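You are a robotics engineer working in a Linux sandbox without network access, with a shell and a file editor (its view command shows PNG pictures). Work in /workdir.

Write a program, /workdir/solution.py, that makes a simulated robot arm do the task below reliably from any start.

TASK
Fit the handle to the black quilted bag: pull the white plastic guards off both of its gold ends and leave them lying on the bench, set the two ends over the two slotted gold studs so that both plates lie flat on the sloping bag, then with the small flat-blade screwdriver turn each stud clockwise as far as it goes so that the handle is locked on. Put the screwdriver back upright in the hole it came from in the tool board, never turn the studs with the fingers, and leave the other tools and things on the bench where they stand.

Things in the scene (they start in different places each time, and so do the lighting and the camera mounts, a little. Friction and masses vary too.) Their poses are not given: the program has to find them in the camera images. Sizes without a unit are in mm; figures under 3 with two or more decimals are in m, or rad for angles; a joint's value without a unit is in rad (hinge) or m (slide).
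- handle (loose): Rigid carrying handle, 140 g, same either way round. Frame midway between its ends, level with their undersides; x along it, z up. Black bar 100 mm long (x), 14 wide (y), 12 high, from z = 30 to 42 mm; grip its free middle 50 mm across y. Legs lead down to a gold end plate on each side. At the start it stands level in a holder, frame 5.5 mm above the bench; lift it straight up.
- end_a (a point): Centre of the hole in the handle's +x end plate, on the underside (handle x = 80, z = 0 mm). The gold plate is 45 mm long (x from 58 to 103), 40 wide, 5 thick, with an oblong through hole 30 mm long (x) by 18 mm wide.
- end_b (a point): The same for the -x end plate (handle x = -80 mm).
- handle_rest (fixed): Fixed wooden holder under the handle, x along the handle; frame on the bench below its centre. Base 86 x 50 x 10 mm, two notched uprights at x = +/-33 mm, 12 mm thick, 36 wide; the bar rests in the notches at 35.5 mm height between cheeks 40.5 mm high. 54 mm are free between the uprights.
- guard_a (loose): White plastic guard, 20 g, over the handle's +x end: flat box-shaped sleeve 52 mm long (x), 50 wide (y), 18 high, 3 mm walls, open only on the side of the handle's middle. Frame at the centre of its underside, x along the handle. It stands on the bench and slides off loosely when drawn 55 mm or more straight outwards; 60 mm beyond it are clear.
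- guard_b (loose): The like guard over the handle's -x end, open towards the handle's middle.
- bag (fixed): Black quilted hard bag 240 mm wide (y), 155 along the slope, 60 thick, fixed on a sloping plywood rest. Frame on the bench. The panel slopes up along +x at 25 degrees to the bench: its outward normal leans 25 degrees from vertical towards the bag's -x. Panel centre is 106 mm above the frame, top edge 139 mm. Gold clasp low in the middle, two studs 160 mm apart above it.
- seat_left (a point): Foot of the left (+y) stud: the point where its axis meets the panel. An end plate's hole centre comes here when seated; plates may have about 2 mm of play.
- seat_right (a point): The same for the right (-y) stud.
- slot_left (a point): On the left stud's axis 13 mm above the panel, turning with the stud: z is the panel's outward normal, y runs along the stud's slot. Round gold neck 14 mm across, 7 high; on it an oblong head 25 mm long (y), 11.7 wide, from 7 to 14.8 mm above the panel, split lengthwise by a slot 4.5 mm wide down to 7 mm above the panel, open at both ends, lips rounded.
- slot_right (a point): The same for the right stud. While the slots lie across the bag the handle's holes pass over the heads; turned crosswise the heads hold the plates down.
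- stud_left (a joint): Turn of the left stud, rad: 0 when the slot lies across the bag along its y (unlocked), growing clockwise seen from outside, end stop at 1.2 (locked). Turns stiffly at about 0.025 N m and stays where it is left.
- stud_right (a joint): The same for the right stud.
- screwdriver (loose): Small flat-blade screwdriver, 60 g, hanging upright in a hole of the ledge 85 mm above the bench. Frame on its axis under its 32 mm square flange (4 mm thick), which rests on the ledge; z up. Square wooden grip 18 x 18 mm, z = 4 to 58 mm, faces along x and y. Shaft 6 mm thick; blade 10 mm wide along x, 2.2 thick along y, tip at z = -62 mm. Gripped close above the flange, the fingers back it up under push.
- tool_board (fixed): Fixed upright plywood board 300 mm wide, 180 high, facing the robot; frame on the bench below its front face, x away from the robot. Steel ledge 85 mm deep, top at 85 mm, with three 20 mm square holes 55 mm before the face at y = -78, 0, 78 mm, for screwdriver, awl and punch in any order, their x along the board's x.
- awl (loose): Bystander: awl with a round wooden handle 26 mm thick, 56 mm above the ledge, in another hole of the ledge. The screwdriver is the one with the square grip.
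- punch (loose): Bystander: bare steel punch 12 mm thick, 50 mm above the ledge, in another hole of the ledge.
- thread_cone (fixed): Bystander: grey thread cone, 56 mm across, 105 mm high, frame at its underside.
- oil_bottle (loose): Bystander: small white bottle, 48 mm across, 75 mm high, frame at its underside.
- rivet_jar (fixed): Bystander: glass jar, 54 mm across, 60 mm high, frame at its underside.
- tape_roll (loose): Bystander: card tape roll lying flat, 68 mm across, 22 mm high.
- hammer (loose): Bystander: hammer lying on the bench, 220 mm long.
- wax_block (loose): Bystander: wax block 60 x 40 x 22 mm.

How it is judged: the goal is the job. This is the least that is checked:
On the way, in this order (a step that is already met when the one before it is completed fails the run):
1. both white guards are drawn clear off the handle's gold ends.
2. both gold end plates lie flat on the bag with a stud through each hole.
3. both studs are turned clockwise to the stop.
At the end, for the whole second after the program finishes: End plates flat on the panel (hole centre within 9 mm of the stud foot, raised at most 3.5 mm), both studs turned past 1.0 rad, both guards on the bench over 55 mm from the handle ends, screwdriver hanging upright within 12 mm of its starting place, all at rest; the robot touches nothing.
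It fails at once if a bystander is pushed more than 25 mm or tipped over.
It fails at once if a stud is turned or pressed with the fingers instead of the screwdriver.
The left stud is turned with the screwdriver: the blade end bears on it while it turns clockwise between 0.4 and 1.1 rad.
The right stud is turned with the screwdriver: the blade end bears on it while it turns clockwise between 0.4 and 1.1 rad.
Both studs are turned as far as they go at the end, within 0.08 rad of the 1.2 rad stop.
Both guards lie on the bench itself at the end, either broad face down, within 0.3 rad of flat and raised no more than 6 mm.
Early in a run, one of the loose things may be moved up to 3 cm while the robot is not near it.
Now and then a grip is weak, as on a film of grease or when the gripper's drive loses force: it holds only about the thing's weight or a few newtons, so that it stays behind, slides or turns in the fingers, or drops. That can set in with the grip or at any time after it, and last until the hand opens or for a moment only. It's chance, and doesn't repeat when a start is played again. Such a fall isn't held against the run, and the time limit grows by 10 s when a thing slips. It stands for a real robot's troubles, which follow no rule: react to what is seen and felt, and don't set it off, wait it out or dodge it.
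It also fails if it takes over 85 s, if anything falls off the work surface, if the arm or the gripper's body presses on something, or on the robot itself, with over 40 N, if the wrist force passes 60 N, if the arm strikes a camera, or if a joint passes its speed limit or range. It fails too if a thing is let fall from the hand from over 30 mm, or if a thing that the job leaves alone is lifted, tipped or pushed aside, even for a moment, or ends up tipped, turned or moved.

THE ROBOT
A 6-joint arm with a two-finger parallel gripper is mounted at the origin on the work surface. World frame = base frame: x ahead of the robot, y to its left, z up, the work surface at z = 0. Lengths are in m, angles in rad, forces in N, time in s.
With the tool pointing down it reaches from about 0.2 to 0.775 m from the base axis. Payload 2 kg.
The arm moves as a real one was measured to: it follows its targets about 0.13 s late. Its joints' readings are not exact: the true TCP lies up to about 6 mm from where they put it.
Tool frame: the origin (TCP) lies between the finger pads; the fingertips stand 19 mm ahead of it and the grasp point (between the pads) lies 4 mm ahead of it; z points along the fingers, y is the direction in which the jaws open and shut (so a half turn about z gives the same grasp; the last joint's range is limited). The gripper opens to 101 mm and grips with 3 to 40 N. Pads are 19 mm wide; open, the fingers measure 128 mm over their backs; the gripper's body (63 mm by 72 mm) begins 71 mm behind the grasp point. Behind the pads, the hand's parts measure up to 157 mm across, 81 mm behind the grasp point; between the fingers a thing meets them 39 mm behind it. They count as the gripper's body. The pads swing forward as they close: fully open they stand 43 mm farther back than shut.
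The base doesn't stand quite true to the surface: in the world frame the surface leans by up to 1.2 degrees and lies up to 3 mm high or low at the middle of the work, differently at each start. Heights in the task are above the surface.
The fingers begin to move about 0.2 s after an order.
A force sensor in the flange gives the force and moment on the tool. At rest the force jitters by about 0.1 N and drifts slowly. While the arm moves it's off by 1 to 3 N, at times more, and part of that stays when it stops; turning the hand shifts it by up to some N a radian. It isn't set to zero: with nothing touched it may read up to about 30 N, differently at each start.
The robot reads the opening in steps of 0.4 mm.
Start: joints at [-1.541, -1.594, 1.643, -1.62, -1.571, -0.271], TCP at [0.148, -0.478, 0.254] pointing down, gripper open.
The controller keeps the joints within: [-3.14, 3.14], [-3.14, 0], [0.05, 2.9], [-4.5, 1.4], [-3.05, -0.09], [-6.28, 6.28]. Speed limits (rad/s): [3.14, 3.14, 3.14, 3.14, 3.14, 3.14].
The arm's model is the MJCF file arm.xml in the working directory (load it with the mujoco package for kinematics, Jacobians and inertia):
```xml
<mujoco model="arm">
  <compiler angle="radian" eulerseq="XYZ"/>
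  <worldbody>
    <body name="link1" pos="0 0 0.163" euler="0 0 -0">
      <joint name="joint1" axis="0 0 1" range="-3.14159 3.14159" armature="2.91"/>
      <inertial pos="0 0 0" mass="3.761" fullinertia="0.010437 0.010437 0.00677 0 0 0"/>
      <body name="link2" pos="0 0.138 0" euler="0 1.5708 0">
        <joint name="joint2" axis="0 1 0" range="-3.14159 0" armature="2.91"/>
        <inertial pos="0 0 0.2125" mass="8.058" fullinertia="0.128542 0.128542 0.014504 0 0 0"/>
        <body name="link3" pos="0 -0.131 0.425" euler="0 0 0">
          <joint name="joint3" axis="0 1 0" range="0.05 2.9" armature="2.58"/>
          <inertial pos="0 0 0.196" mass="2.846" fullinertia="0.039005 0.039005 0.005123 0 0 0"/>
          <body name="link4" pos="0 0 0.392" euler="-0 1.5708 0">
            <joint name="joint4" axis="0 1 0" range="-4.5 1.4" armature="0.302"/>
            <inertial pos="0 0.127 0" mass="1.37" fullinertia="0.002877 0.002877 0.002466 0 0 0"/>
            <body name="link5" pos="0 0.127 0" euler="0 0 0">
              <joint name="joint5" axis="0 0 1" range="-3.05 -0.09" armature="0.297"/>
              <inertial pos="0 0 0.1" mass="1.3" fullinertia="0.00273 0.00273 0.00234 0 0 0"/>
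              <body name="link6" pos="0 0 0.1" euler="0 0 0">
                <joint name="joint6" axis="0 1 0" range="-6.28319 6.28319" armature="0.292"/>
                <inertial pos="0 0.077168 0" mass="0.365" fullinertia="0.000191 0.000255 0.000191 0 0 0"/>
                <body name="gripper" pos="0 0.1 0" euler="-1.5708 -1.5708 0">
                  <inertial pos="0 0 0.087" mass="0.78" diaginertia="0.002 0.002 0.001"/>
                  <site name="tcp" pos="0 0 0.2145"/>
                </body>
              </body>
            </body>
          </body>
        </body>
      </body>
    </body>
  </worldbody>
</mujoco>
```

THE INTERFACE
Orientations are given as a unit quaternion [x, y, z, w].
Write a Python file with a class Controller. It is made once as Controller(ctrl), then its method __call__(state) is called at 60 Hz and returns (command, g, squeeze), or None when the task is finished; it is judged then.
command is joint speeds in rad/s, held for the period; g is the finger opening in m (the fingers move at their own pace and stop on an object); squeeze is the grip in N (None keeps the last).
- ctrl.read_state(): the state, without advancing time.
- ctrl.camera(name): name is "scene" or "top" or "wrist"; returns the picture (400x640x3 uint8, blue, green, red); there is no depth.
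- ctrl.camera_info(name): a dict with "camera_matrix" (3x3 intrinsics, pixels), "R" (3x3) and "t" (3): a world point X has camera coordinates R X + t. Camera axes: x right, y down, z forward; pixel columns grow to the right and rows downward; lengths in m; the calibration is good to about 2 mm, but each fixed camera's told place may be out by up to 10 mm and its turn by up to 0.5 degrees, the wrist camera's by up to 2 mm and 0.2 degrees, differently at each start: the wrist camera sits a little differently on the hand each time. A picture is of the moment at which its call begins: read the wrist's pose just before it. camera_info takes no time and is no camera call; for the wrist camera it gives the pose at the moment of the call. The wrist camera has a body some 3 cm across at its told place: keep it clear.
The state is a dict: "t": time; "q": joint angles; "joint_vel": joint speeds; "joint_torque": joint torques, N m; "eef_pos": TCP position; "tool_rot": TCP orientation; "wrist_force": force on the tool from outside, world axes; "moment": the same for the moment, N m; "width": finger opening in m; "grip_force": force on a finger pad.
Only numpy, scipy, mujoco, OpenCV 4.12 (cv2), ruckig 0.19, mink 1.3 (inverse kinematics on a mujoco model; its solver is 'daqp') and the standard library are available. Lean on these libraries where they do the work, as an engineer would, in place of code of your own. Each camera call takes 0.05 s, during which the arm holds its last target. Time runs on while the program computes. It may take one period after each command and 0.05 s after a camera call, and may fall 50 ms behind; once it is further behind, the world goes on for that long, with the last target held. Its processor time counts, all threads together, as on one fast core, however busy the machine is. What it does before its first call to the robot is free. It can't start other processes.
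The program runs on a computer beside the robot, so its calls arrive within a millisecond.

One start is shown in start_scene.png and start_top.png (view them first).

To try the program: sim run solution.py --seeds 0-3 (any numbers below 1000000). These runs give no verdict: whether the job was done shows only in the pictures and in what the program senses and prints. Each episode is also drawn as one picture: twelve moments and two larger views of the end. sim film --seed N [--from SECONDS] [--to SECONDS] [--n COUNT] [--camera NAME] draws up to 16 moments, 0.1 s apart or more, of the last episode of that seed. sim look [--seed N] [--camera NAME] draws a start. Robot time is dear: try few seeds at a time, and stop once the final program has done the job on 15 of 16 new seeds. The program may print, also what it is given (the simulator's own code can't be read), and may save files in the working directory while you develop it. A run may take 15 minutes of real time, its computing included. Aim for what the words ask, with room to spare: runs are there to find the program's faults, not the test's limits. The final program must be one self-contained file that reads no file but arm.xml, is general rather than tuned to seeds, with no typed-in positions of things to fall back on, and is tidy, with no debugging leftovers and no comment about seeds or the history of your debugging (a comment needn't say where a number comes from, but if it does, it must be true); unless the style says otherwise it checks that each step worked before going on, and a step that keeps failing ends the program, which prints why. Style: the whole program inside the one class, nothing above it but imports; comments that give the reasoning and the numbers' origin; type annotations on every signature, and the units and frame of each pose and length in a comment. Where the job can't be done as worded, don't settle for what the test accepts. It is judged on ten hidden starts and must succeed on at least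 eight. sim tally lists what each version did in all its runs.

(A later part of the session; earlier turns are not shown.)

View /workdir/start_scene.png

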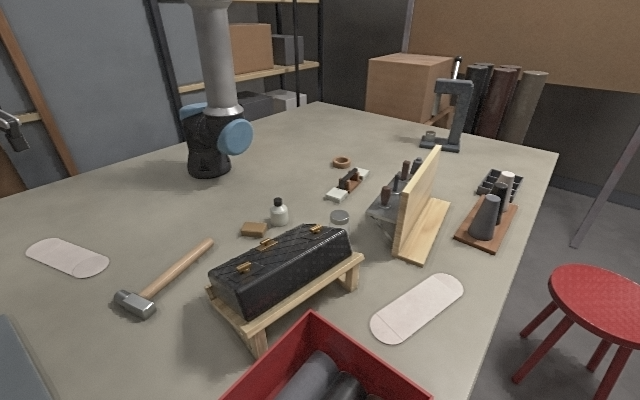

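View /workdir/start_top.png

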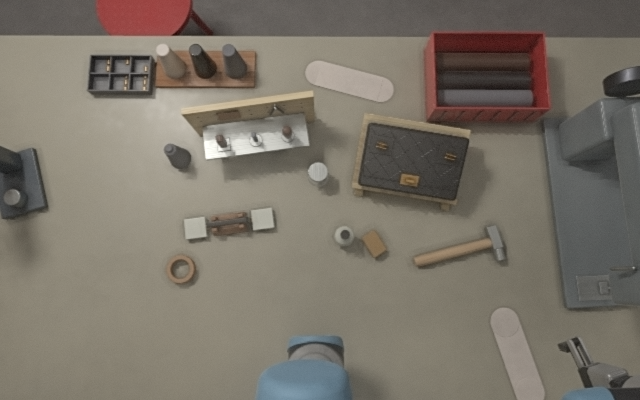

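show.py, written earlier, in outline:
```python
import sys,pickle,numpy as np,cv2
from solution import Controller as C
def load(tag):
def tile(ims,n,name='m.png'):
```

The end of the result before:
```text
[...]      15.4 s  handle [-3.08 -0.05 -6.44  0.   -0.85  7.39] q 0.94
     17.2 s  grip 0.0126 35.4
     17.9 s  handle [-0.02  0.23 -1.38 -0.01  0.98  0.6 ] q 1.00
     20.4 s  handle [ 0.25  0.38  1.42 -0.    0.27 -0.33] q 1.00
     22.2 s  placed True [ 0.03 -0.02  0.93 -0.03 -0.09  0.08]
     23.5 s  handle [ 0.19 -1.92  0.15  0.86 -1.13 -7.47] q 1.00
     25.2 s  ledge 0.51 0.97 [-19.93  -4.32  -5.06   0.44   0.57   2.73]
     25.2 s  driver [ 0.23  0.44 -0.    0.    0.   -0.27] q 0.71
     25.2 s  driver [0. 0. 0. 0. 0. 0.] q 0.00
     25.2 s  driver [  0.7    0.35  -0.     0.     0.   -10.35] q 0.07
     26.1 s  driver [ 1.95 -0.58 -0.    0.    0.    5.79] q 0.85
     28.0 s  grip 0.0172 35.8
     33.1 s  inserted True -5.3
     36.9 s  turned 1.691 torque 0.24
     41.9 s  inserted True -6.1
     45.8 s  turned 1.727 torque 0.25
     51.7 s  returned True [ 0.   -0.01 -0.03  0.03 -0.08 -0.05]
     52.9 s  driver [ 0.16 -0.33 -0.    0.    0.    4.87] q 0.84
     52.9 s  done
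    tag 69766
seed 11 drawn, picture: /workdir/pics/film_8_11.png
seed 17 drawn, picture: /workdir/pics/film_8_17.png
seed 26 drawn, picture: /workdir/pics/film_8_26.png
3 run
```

```bash
cd /workdir; cat > an.py <<'E'
from show import *
ims=[];ps=[]
for tag in ('89096','21781','69766'):
    D=load(tag);V=D['views']
    for i in (16,17,18,19,20,21,22,23):
        ims.append(cv2.resize(V[i].image[110:270,273:393],None,fx=2,fy=2,interpolation=cv2.INTER_CUBIC))
    for i in (19,22):
        t0=D['V'][i]['t']; S=[s for s in D['S'] if t0<=s[0]['t']<=t0+4.5]; R=S[0][1]
        print(tag,i)
        F0=np.mean([s[0]['wrist_force'] for s in S[:4]],0);M0=np.mean([s[0]['moment'] for s in S[:4]],0)
        for s in S[::12]:
            c.state=s[0];T=c.tool();print('  %.2f'%c.offset(R,T)[5],(s[0]['wrist_force']-F0)@T[:3,:3],'%.3f'%((s[0]['moment']-M0)@R[:3,2]),s[0]['width'],round(s[0]['grip_force'],1)) if tag!='21781' else 0
tile(ims,8)
E
python an.py
```

View /workdir/m.png

```text
89096 19
  -0.00 [ 0.24 -0.01  0.02] -0.001 0.017199000000000002 35.6
  0.02 [ 0.05  0.17 -0.18] 0.012 0.017199000000000002 35.6
  0.16 [ 0.39 -0.1   1.08] 0.005 0.017199000000000002 35.6
  0.33 [ 0.35 -0.59  0.71] 0.010 0.017199000000000002 35.4
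  0.51 [ 0.17 -1.14  1.62] 0.020 0.017199000000000002 35.3
  0.69 [-0.3  -0.95  2.67] 0.026 0.017199000000000002 35.3
  0.87 [-1.23 -2.44  1.81] 0.024 0.017199000000000002 35.3
  1.04 [-0.88 -2.82  1.65] 0.039 0.017199000000000002 35.3
  1.12 [-1.49 -2.91  1.32] 0.009 0.017199000000000002 35.3
  1.17 [-1.18 -3.52  1.08] 0.017 0.017199000000000002 35.4
  1.22 [-0.87 -2.97  1.56] 0.013 0.017199000000000002 35.3
  1.27 [-1.38 -3.3   1.49] 0.024 0.017199000000000002 35.4
  1.32 [-1.41 -3.3   1.29] -0.000 0.017199000000000002 35.4
  1.37 [-1.98 -3.37  1.02] 0.006 0.017199000000000002 35.4
  1.42 [-1.7  -3.35  0.97] -0.021 0.017199000000000002 35.4
  1.47 [-1.23 -3.17  0.46] -0.073 0.017199000000000002 35.5
  1.52 [-1.78 -2.96  0.56] -0.122 0.017199000000000002 35.5
  1.57 [-1.28 -3.11  0.9 ] -0.170 0.017199000000000002 35.5
  1.62 [-1.11 -3.3   0.49] -0.220 0.017199000000000002 35.5
  1.64 [-1.   -2.59 -0.32] -0.212 0.017199000000000002 35.5
  1.56 [-0.29 -3.98 -0.38] -0.133 0.017199000000000002 35.5
  1.51 [-0.99 -2.94  0.51] -0.107 0.017199000000000002 35.5
  1.50 [ 0.14 -1.05  2.17] 0.024 0.017199000000000002 36.9
89096 22
  -0.00 [-0.21  0.01  0.19] -0.000 0.017199000000000002 37.0
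  0.02 [ 0.33  0.1  -0.47] -0.002 0.017199000000000002 37.0
  0.16 [-0.51  0.58  0.36] 0.018 0.017199000000000002 37.0
  0.33 [1.43 0.76 0.03] 0.011 0.017199000000000002 36.9
  0.51 [ 0.3  -0.07  0.95] 0.011 0.017199000000000002 36.8
  0.69 [ 0.38 -0.8   1.07] 0.022 0.017199000000000002 36.7
  0.87 [-0.54 -1.2   1.08] 0.034 0.017199000000000002 36.7
  1.05 [-0.46 -1.63  1.66] 0.015 0.017199000000000002 36.7
  1.19 [-0.79 -2.15  0.75] 0.028 0.017199000000000002 36.7
  1.24 [-0.76 -2.38  0.9 ] 0.028 0.017199000000000002 36.7
  1.29 [-1.23 -2.45  1.02] 0.015 0.017199000000000002 36.7
  1.34 [-0.91 -2.2   0.97] 0.027 0.017199000000000002 36.7
  1.39 [-0.84 -2.22  1.14] -0.006 0.017199000000000002 36.7
  1.44 [-0.87 -2.14  0.26] 0.006 0.017199000000000002 36.8
  1.49 [-1.12 -2.28  0.88] 0.005 0.017199000000000002 36.8
  1.54 [-0.79 -2.37  0.85] -0.053 0.017199000000000002 36.8
  1.59 [-0.8  -1.79  0.48] -0.095 0.017199000000000002 36.9
  1.64 [-0.92 -2.06  0.9 ] -0.161 0.017199000000000002 36.9
  1.61 [-1.44 -2.19  0.41] -0.074 0.017199000000000002 36.9
  1.52 [-0.6  -1.79  0.05] -0.022 0.017199000000000002 36.9
  1.50 [-0.18 -3.47  2.62] -0.019 0.017199000000000002 36.6
  1.50 [ 0.73 -0.49  0.13] 0.032 0.017199000000000002 36.9
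  1.50 [ 0.38 -0.31 -0.01] 0.043 0.017199000000000002 36.9
21781 19
21781 22
69766 19
  -0.00 [ 0.21 -0.11 -0.03] 0.008 0.017199000000000002 35.5
  0.02 [ 0.2   0.04 -0.34] 0.001 0.017199000000000002 35.5
  0.16 [-0.1   0.23 -0.39] 0.004 0.017199000000000002 35.4
  0.33 [ 0.55  1.36 -0.07] -0.005 0.017199000000000002 35.5
  0.51 [-0.08  2.32 -0.25] 0.011 0.017199000000000002 35.4
  0.69 [-0.33  1.75  0.08] -0.007 0.017199000000000002 35.3
  0.87 [-0.55  2.72  0.54] -0.019 0.017199000000000002 35.3
  1.05 [-1.3   1.75  1.31] -0.022 0.017199000000000002 35.3
  1.18 [-0.99  2.71  0.6 ] -0.035 0.017199000000000002 35.3
  1.23 [-0.56  2.32  0.85] -0.039 0.017199000000000002 35.3
  1.28 [-0.56  2.77  1.05] -0.043 0.017199000000000002 35.3
  1.33 [-0.31  3.22  0.05] -0.055 0.017199000000000002 35.3
  1.38 [-0.64  2.69  0.01] -0.063 0.017199000000000002 35.3
  1.43 [-0.63  2.1   0.37] -0.072 0.017199000000000002 35.3
  1.48 [0.16 2.88 0.33] -0.062 0.017199000000000002 35.4
  1.53 [-0.03  3.65  0.14] -0.119 0.017199000000000002 35.4
  1.58 [0.35 3.35 0.06] -0.182 0.017199000000000002 35.4
  1.63 [0.58 2.84 0.69] -0.249 0.017199000000000002 35.4
  1.63 [0.1  3.81 1.58] -0.202 0.017199000000000002 35.2
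  1.54 [ 1.26  2.69 -0.94] -0.126 0.017199000000000002 35.5
  1.51 [0.8  2.12 2.24] -0.080 0.017199000000000002 35.1
  1.50 [1.29 2.95 0.72] -0.042 0.017199000000000002 35.4
  1.50 [ 0.91  3.14 -0.32] -0.046 0.017199000000000002 35.4
69766 22
  -0.00 [0.1 0.2 0.2] -0.000 0.017199000000000002 35.6
  0.02 [-0.04 -0.17  0.77] -0.002 0.017199000000000002 35.6
  0.16 [-0.5   0.98  0.04] 0.001 0.017199000000000002 35.6
  0.33 [ 0.27  2.38 -0.37] -0.013 0.017199000000000002 35.5
  0.51 [-0.06  2.38  1.42] -0.008 0.017199000000000002 35.4
  0.69 [0.31 2.11 0.78] -0.014 0.017199000000000002 35.3
  0.87 [-0.6   2.39  1.56] -0.025 0.017199000000000002 35.3
  1.05 [0.11 2.16 0.39] -0.048 0.017199000000000002 35.3
  1.16 [-0.22  2.4   0.76] -0.040 0.017199000000000002 35.3
  1.21 [-0.16  3.42  1.55] -0.061 0.017199000000000002 35.3
  1.26 [ 0.21  2.72 -0.22] -0.051 0.017199000000000002 35.3
  1.31 [0.33 3.   0.81] -0.062 0.017199000000000002 35.3
  1.36 [-0.3   3.38  1.33] -0.074 0.017199000000000002 35.3
  1.41 [0.08 2.78 1.17] -0.070 0.017199000000000002 35.4
  1.46 [0.13 3.47 0.62] -0.096 0.017199000000000002 35.4
  1.51 [0.77 3.3  0.86] -0.150 0.017199000000000002 35.4
  1.56 [0.37 3.36 0.42] -0.195 0.017199000000000002 35.4
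  1.61 [1.48 2.67 0.04] -0.241 0.017199000000000002 35.4
  1.64 [0.76 4.3  1.19] -0.273 0.017199000000000002 35.3
  1.58 [ 0.92  3.4  -0.2 ] -0.185 0.017199000000000002 35.4
  1.51 [0.95 2.82 0.24] -0.134 0.017199000000000002 35.4
  1.50 [0.83 2.69 1.65] -0.070 0.017199000000000002 35.5
  1.50 [0.64 3.62 0.  ] -0.052 0.017199000000000002 35.6
```

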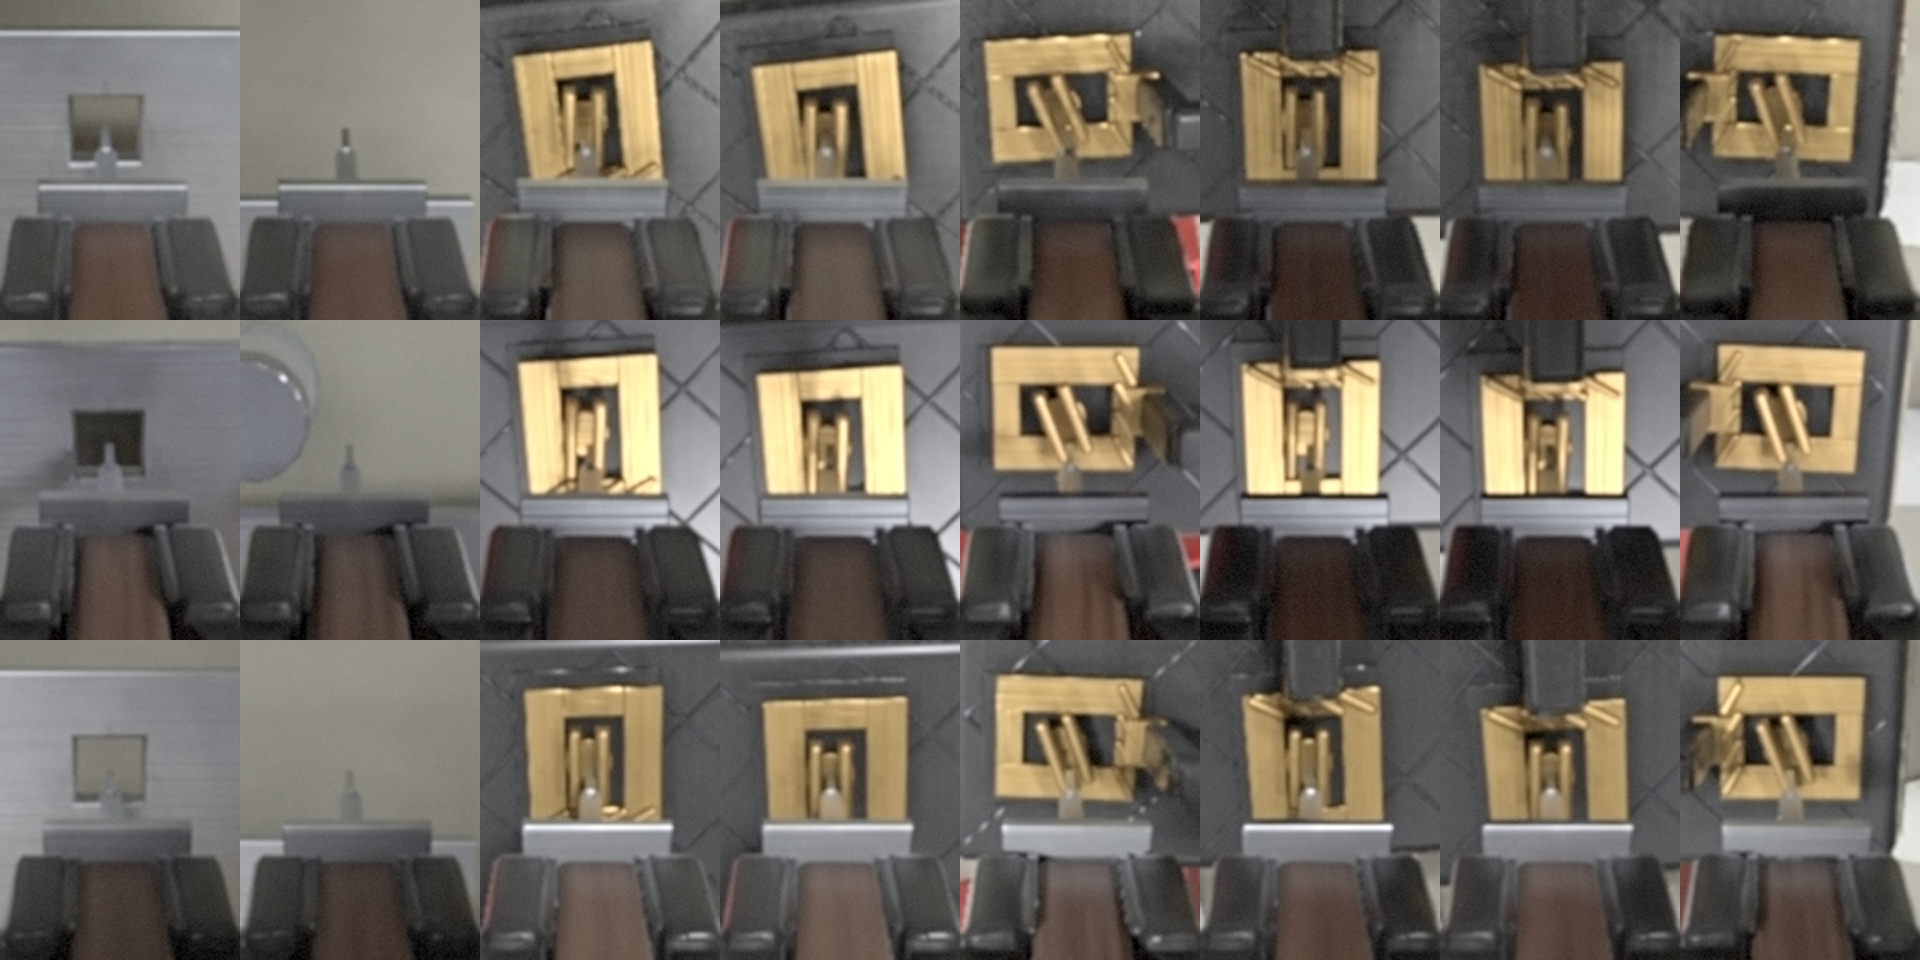

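```bash
cd /workdir; cat > an.py <<'E'
from show import *
from scipy.ndimage import map_coordinates
ims=[]
def angle(v,frame):
    a=np.arange(-.3,1.6,.02); al=np.arange(-6,6.1,.5)/1e3; ac=np.arange(-7.5,7.6,.25)/1e3
    g=np.stack(np.broadcast_arrays(al[:,None],ac,0.),-1); sc=[]
    for t in a:
        u=c.project(v,c.apply(frame@c.pose(rz=-t),g)); p=map_coordinates(v.dark,[u[...,1],u[...,0]],order=1).mean(0)
        sc.append(np.sum(np.diff(p,2)[::1]**2*0+np.diff(p)[:-1]**2))
    return a[np.argmax(sc)],max(sc)/np.median(sc)
for tag in ('89096','21781','69766'):
    D=load(tag);V=D['views']
    seat=[f for f in D['F'] if f['views']==[13]][0]['guess']
    print([np.round(angle(V[i],seat@c.pose(s*.08,0,.013)),2) for i,s in ((3,1),(13,1),(20,1),(4,-1),(13,-1),(23,-1),(20,-1))])
    held=np.linalg.inv(c.over(np.eye(4),0,0,.0065+c.fingertip(.018)))
    for i in (16,17,18,19,20,21,23,24):
        v=V[i];g=v.tool@held; parts=[c.box((-9,9),(-9,9),(4,58))]
        p,q=c.fit([v],'brown',g,parts,[],(.005,.0005,.005,1e-5,.05,1e-5),(10,5,3),contrast=1.2,swell=.05,on_hand=True)
        print(i,c.offset(g,p)*1e3,'tip',c.offset(g@c.pose(z=-.062),p@c.pose(z=-.062))[:3]*1e3,round(q,2))
        im=cv2.resize(np.clip(v.image[170:360,273:393]*1.5,0,255).astype(np.uint8),None,fx=2,fy=2,interpolation=cv2.INTER_CUBIC)
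        for u in c.last_fit[0][0][3]: cv2.circle(im,tuple(((u-[273,170]+.5)*2).astype(int).tolist()),0,(0,255,0),-1)
        ims.append(im)
tile(ims,8)
E
python an.py
```

View /workdir/m.png

```text
[array([ 0.12, 22.13]), array([ 0.12, 14.22]), array([1.22, 6.31]), array([ 0.02, 39.71]), array([ 0.02, 10.82]), array([ 1.2 , 15.28]), array([ 0.04, 18.56])]
16 [ -7.98  -0.45 -12.54  -0.    16.73  -0.  ] tip [ -9.01  -0.45 -12.53] 0.72
17 [ -8.09  -0.43 -12.65  -0.    15.34  -0.  ] tip [ -9.04  -0.43 -12.64] 0.74
18 [ -8.87  -0.63 -14.09   0.    10.87  -0.  ] tip [ -9.55  -0.63 -14.09] 0.69
19 [ -8.85  -0.65 -13.7   -0.    15.67  -0.  ] tip [ -9.82  -0.65 -13.69] 0.69
20 [ 2.57 -0.15  8.09  0.   32.34  0.  ] tip [ 0.56 -0.15  8.13] 0.25
21 [ -9.35  -0.56 -15.45   0.    -5.35  -0.  ] tip [ -9.01  -0.56 -15.44] 0.74
23 [ -6.98  -0.52 -14.24  -0.   -30.09   0.  ] tip [ -5.12  -0.52 -14.21] 0.72
24 [ -7.56  -0.35 -11.82  -0.    20.39  -0.  ] tip [ -8.82  -0.35 -11.8 ] 0.74
[array([ 0.1 , 15.21]), array([ 0.06, 11.74]), array([ 1.22, 31.53]), array([ 0.06, 10.58]), array([0.06, 7.09]), array([ 1.22, 35.56]), array([ 0.06, 19.55])]
16 [ -9.91  -0.59 -16.58  -0.   -13.55  -0.  ] tip [ -9.07  -0.59 -16.57] 0.6
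17 [-10.26  -0.59 -17.54  -0.   -21.39  -0.  ] tip [ -8.93  -0.59 -17.53] 0.68
18 [-10.23  -0.44 -14.09  -0.    33.49  -0.  ] tip [-12.3   -0.44 -14.06] 0.7
19 [-10.55  -0.47 -14.71  -0.    28.99  -0.  ] tip [-12.34  -0.47 -14.68] 0.7
20 [ 0.59 -0.78  5.31  0.    3.08  0.  ] tip [ 0.4  -0.78  5.32] 0.27
21 [-10.72  -0.58 -14.95  -0.    29.34  -0.  ] tip [-12.54  -0.58 -14.92] 0.72
23 [ -9.32  -0.53 -16.46  -0.   -19.13  -0.  ] tip [ -8.13  -0.53 -16.45] 0.59
24 [ -9.71  -0.64 -15.87  -0.    -5.07  -0.  ] tip [ -9.4   -0.64 -15.87] 0.56
[array([ 0.02, 23.63]), array([ 0.02, 15.25]), array([ 1.22, 12.64]), array([ 0.08, 22.59]), array([ 0.04, 22.51]), array([ 1.22, 14.16]), array([ 0.08, 10.18])]
16 [ -7.64  -0.3  -11.2    0.    25.78  -0.  ] tip [ -9.24  -0.3  -11.18] 0.79
17 [ -8.42  -0.35 -13.1    0.     5.4    0.  ] tip [ -8.76  -0.35 -13.1 ] 0.8
18 [-5.45  0.03 -6.02 -0.   64.17 -0.  ] tip [-9.43  0.03 -5.89] 0.59
19 [-5.88  0.04 -6.93 -0.   57.32 -0.  ] tip [-9.43  0.04 -6.83] 0.61
20 [ -0.13  -0.51   2.21   0.   -35.66   0.  ] tip [ 2.08 -0.51  2.25] 0.46
21 [-6.93 -0.1  -9.41 -0.   39.65  0.  ] tip [-9.39 -0.1  -9.36] 0.62
23 [  -2.6     0.12   -5.91   -0.   -193.51    0.  ] tip [ 9.32  0.12 -4.75] 0.4
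24 [ -7.44  -0.3  -11.17   0.    23.31  -0.  ] tip [ -8.89  -0.3  -11.15] 0.77
```

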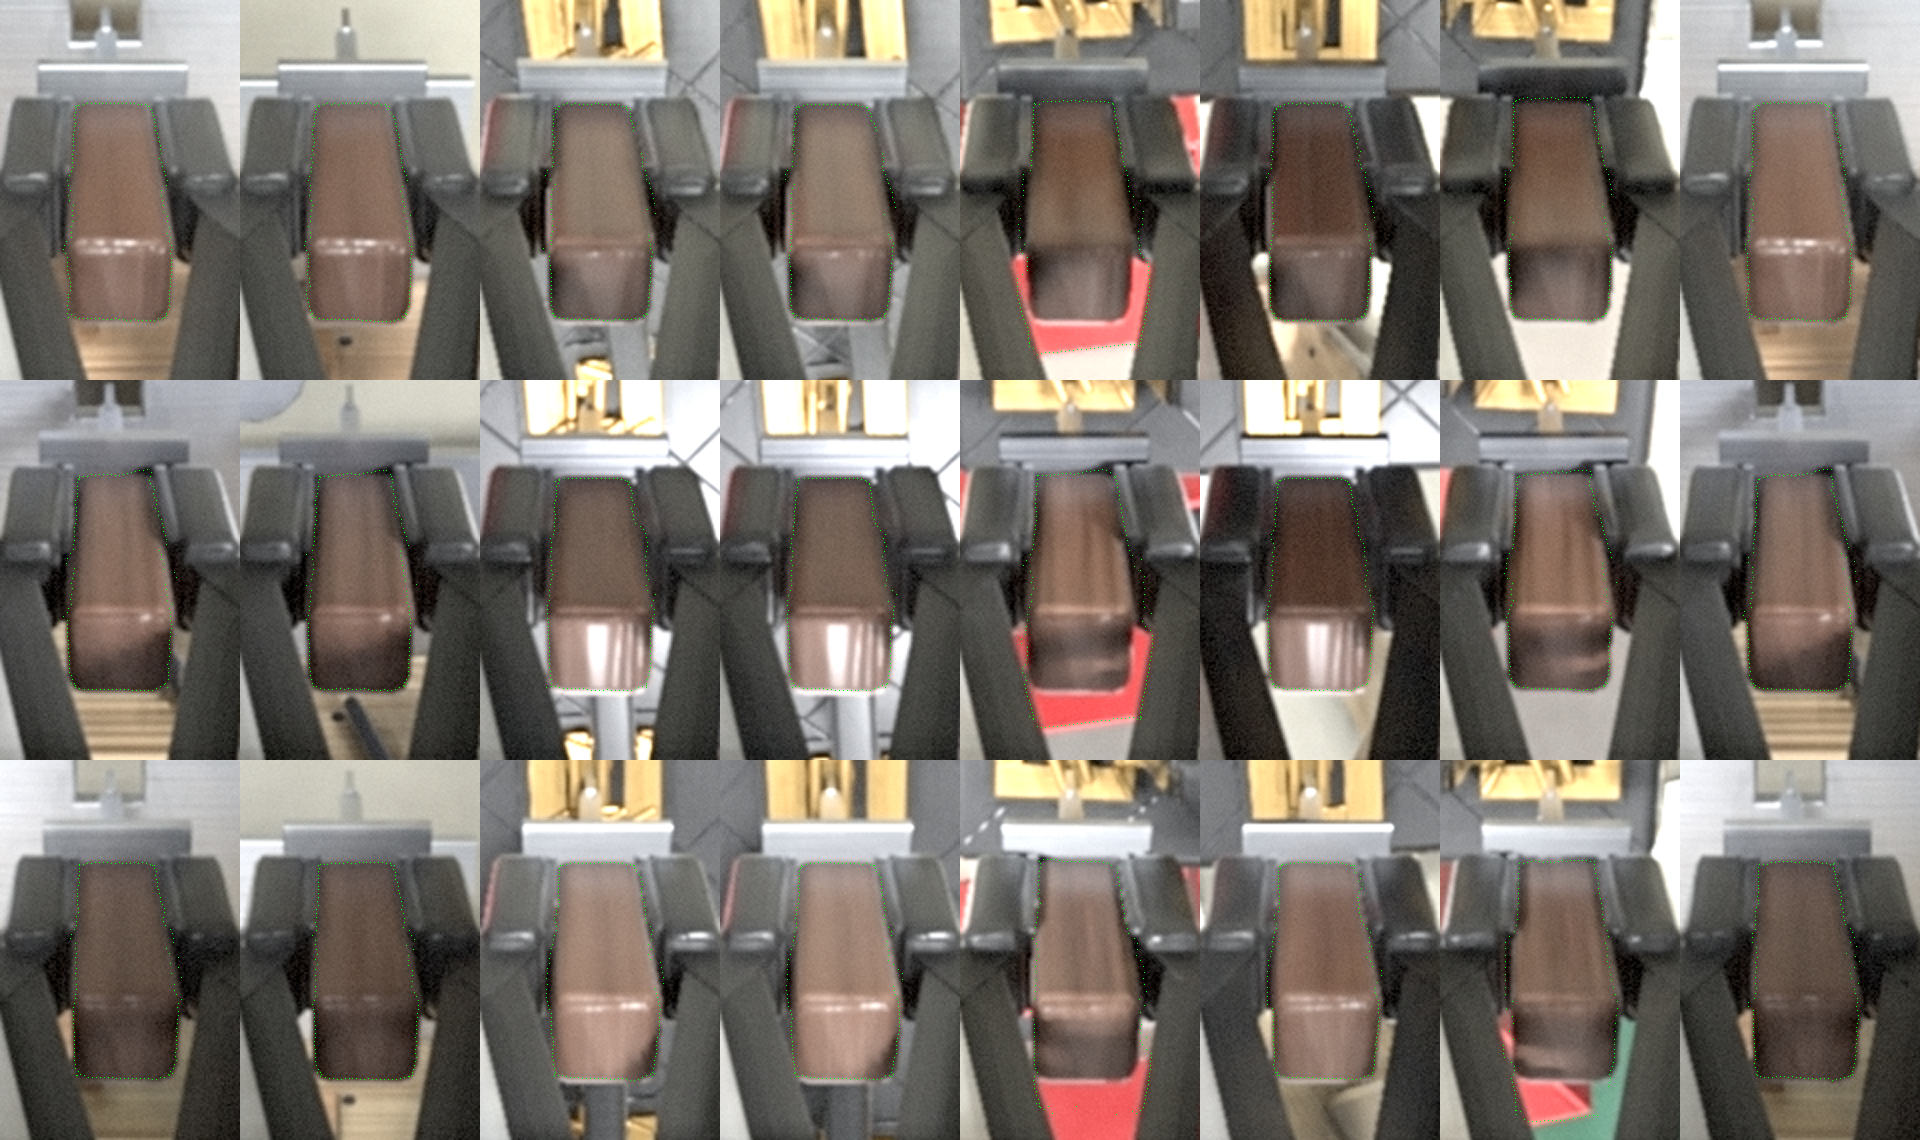

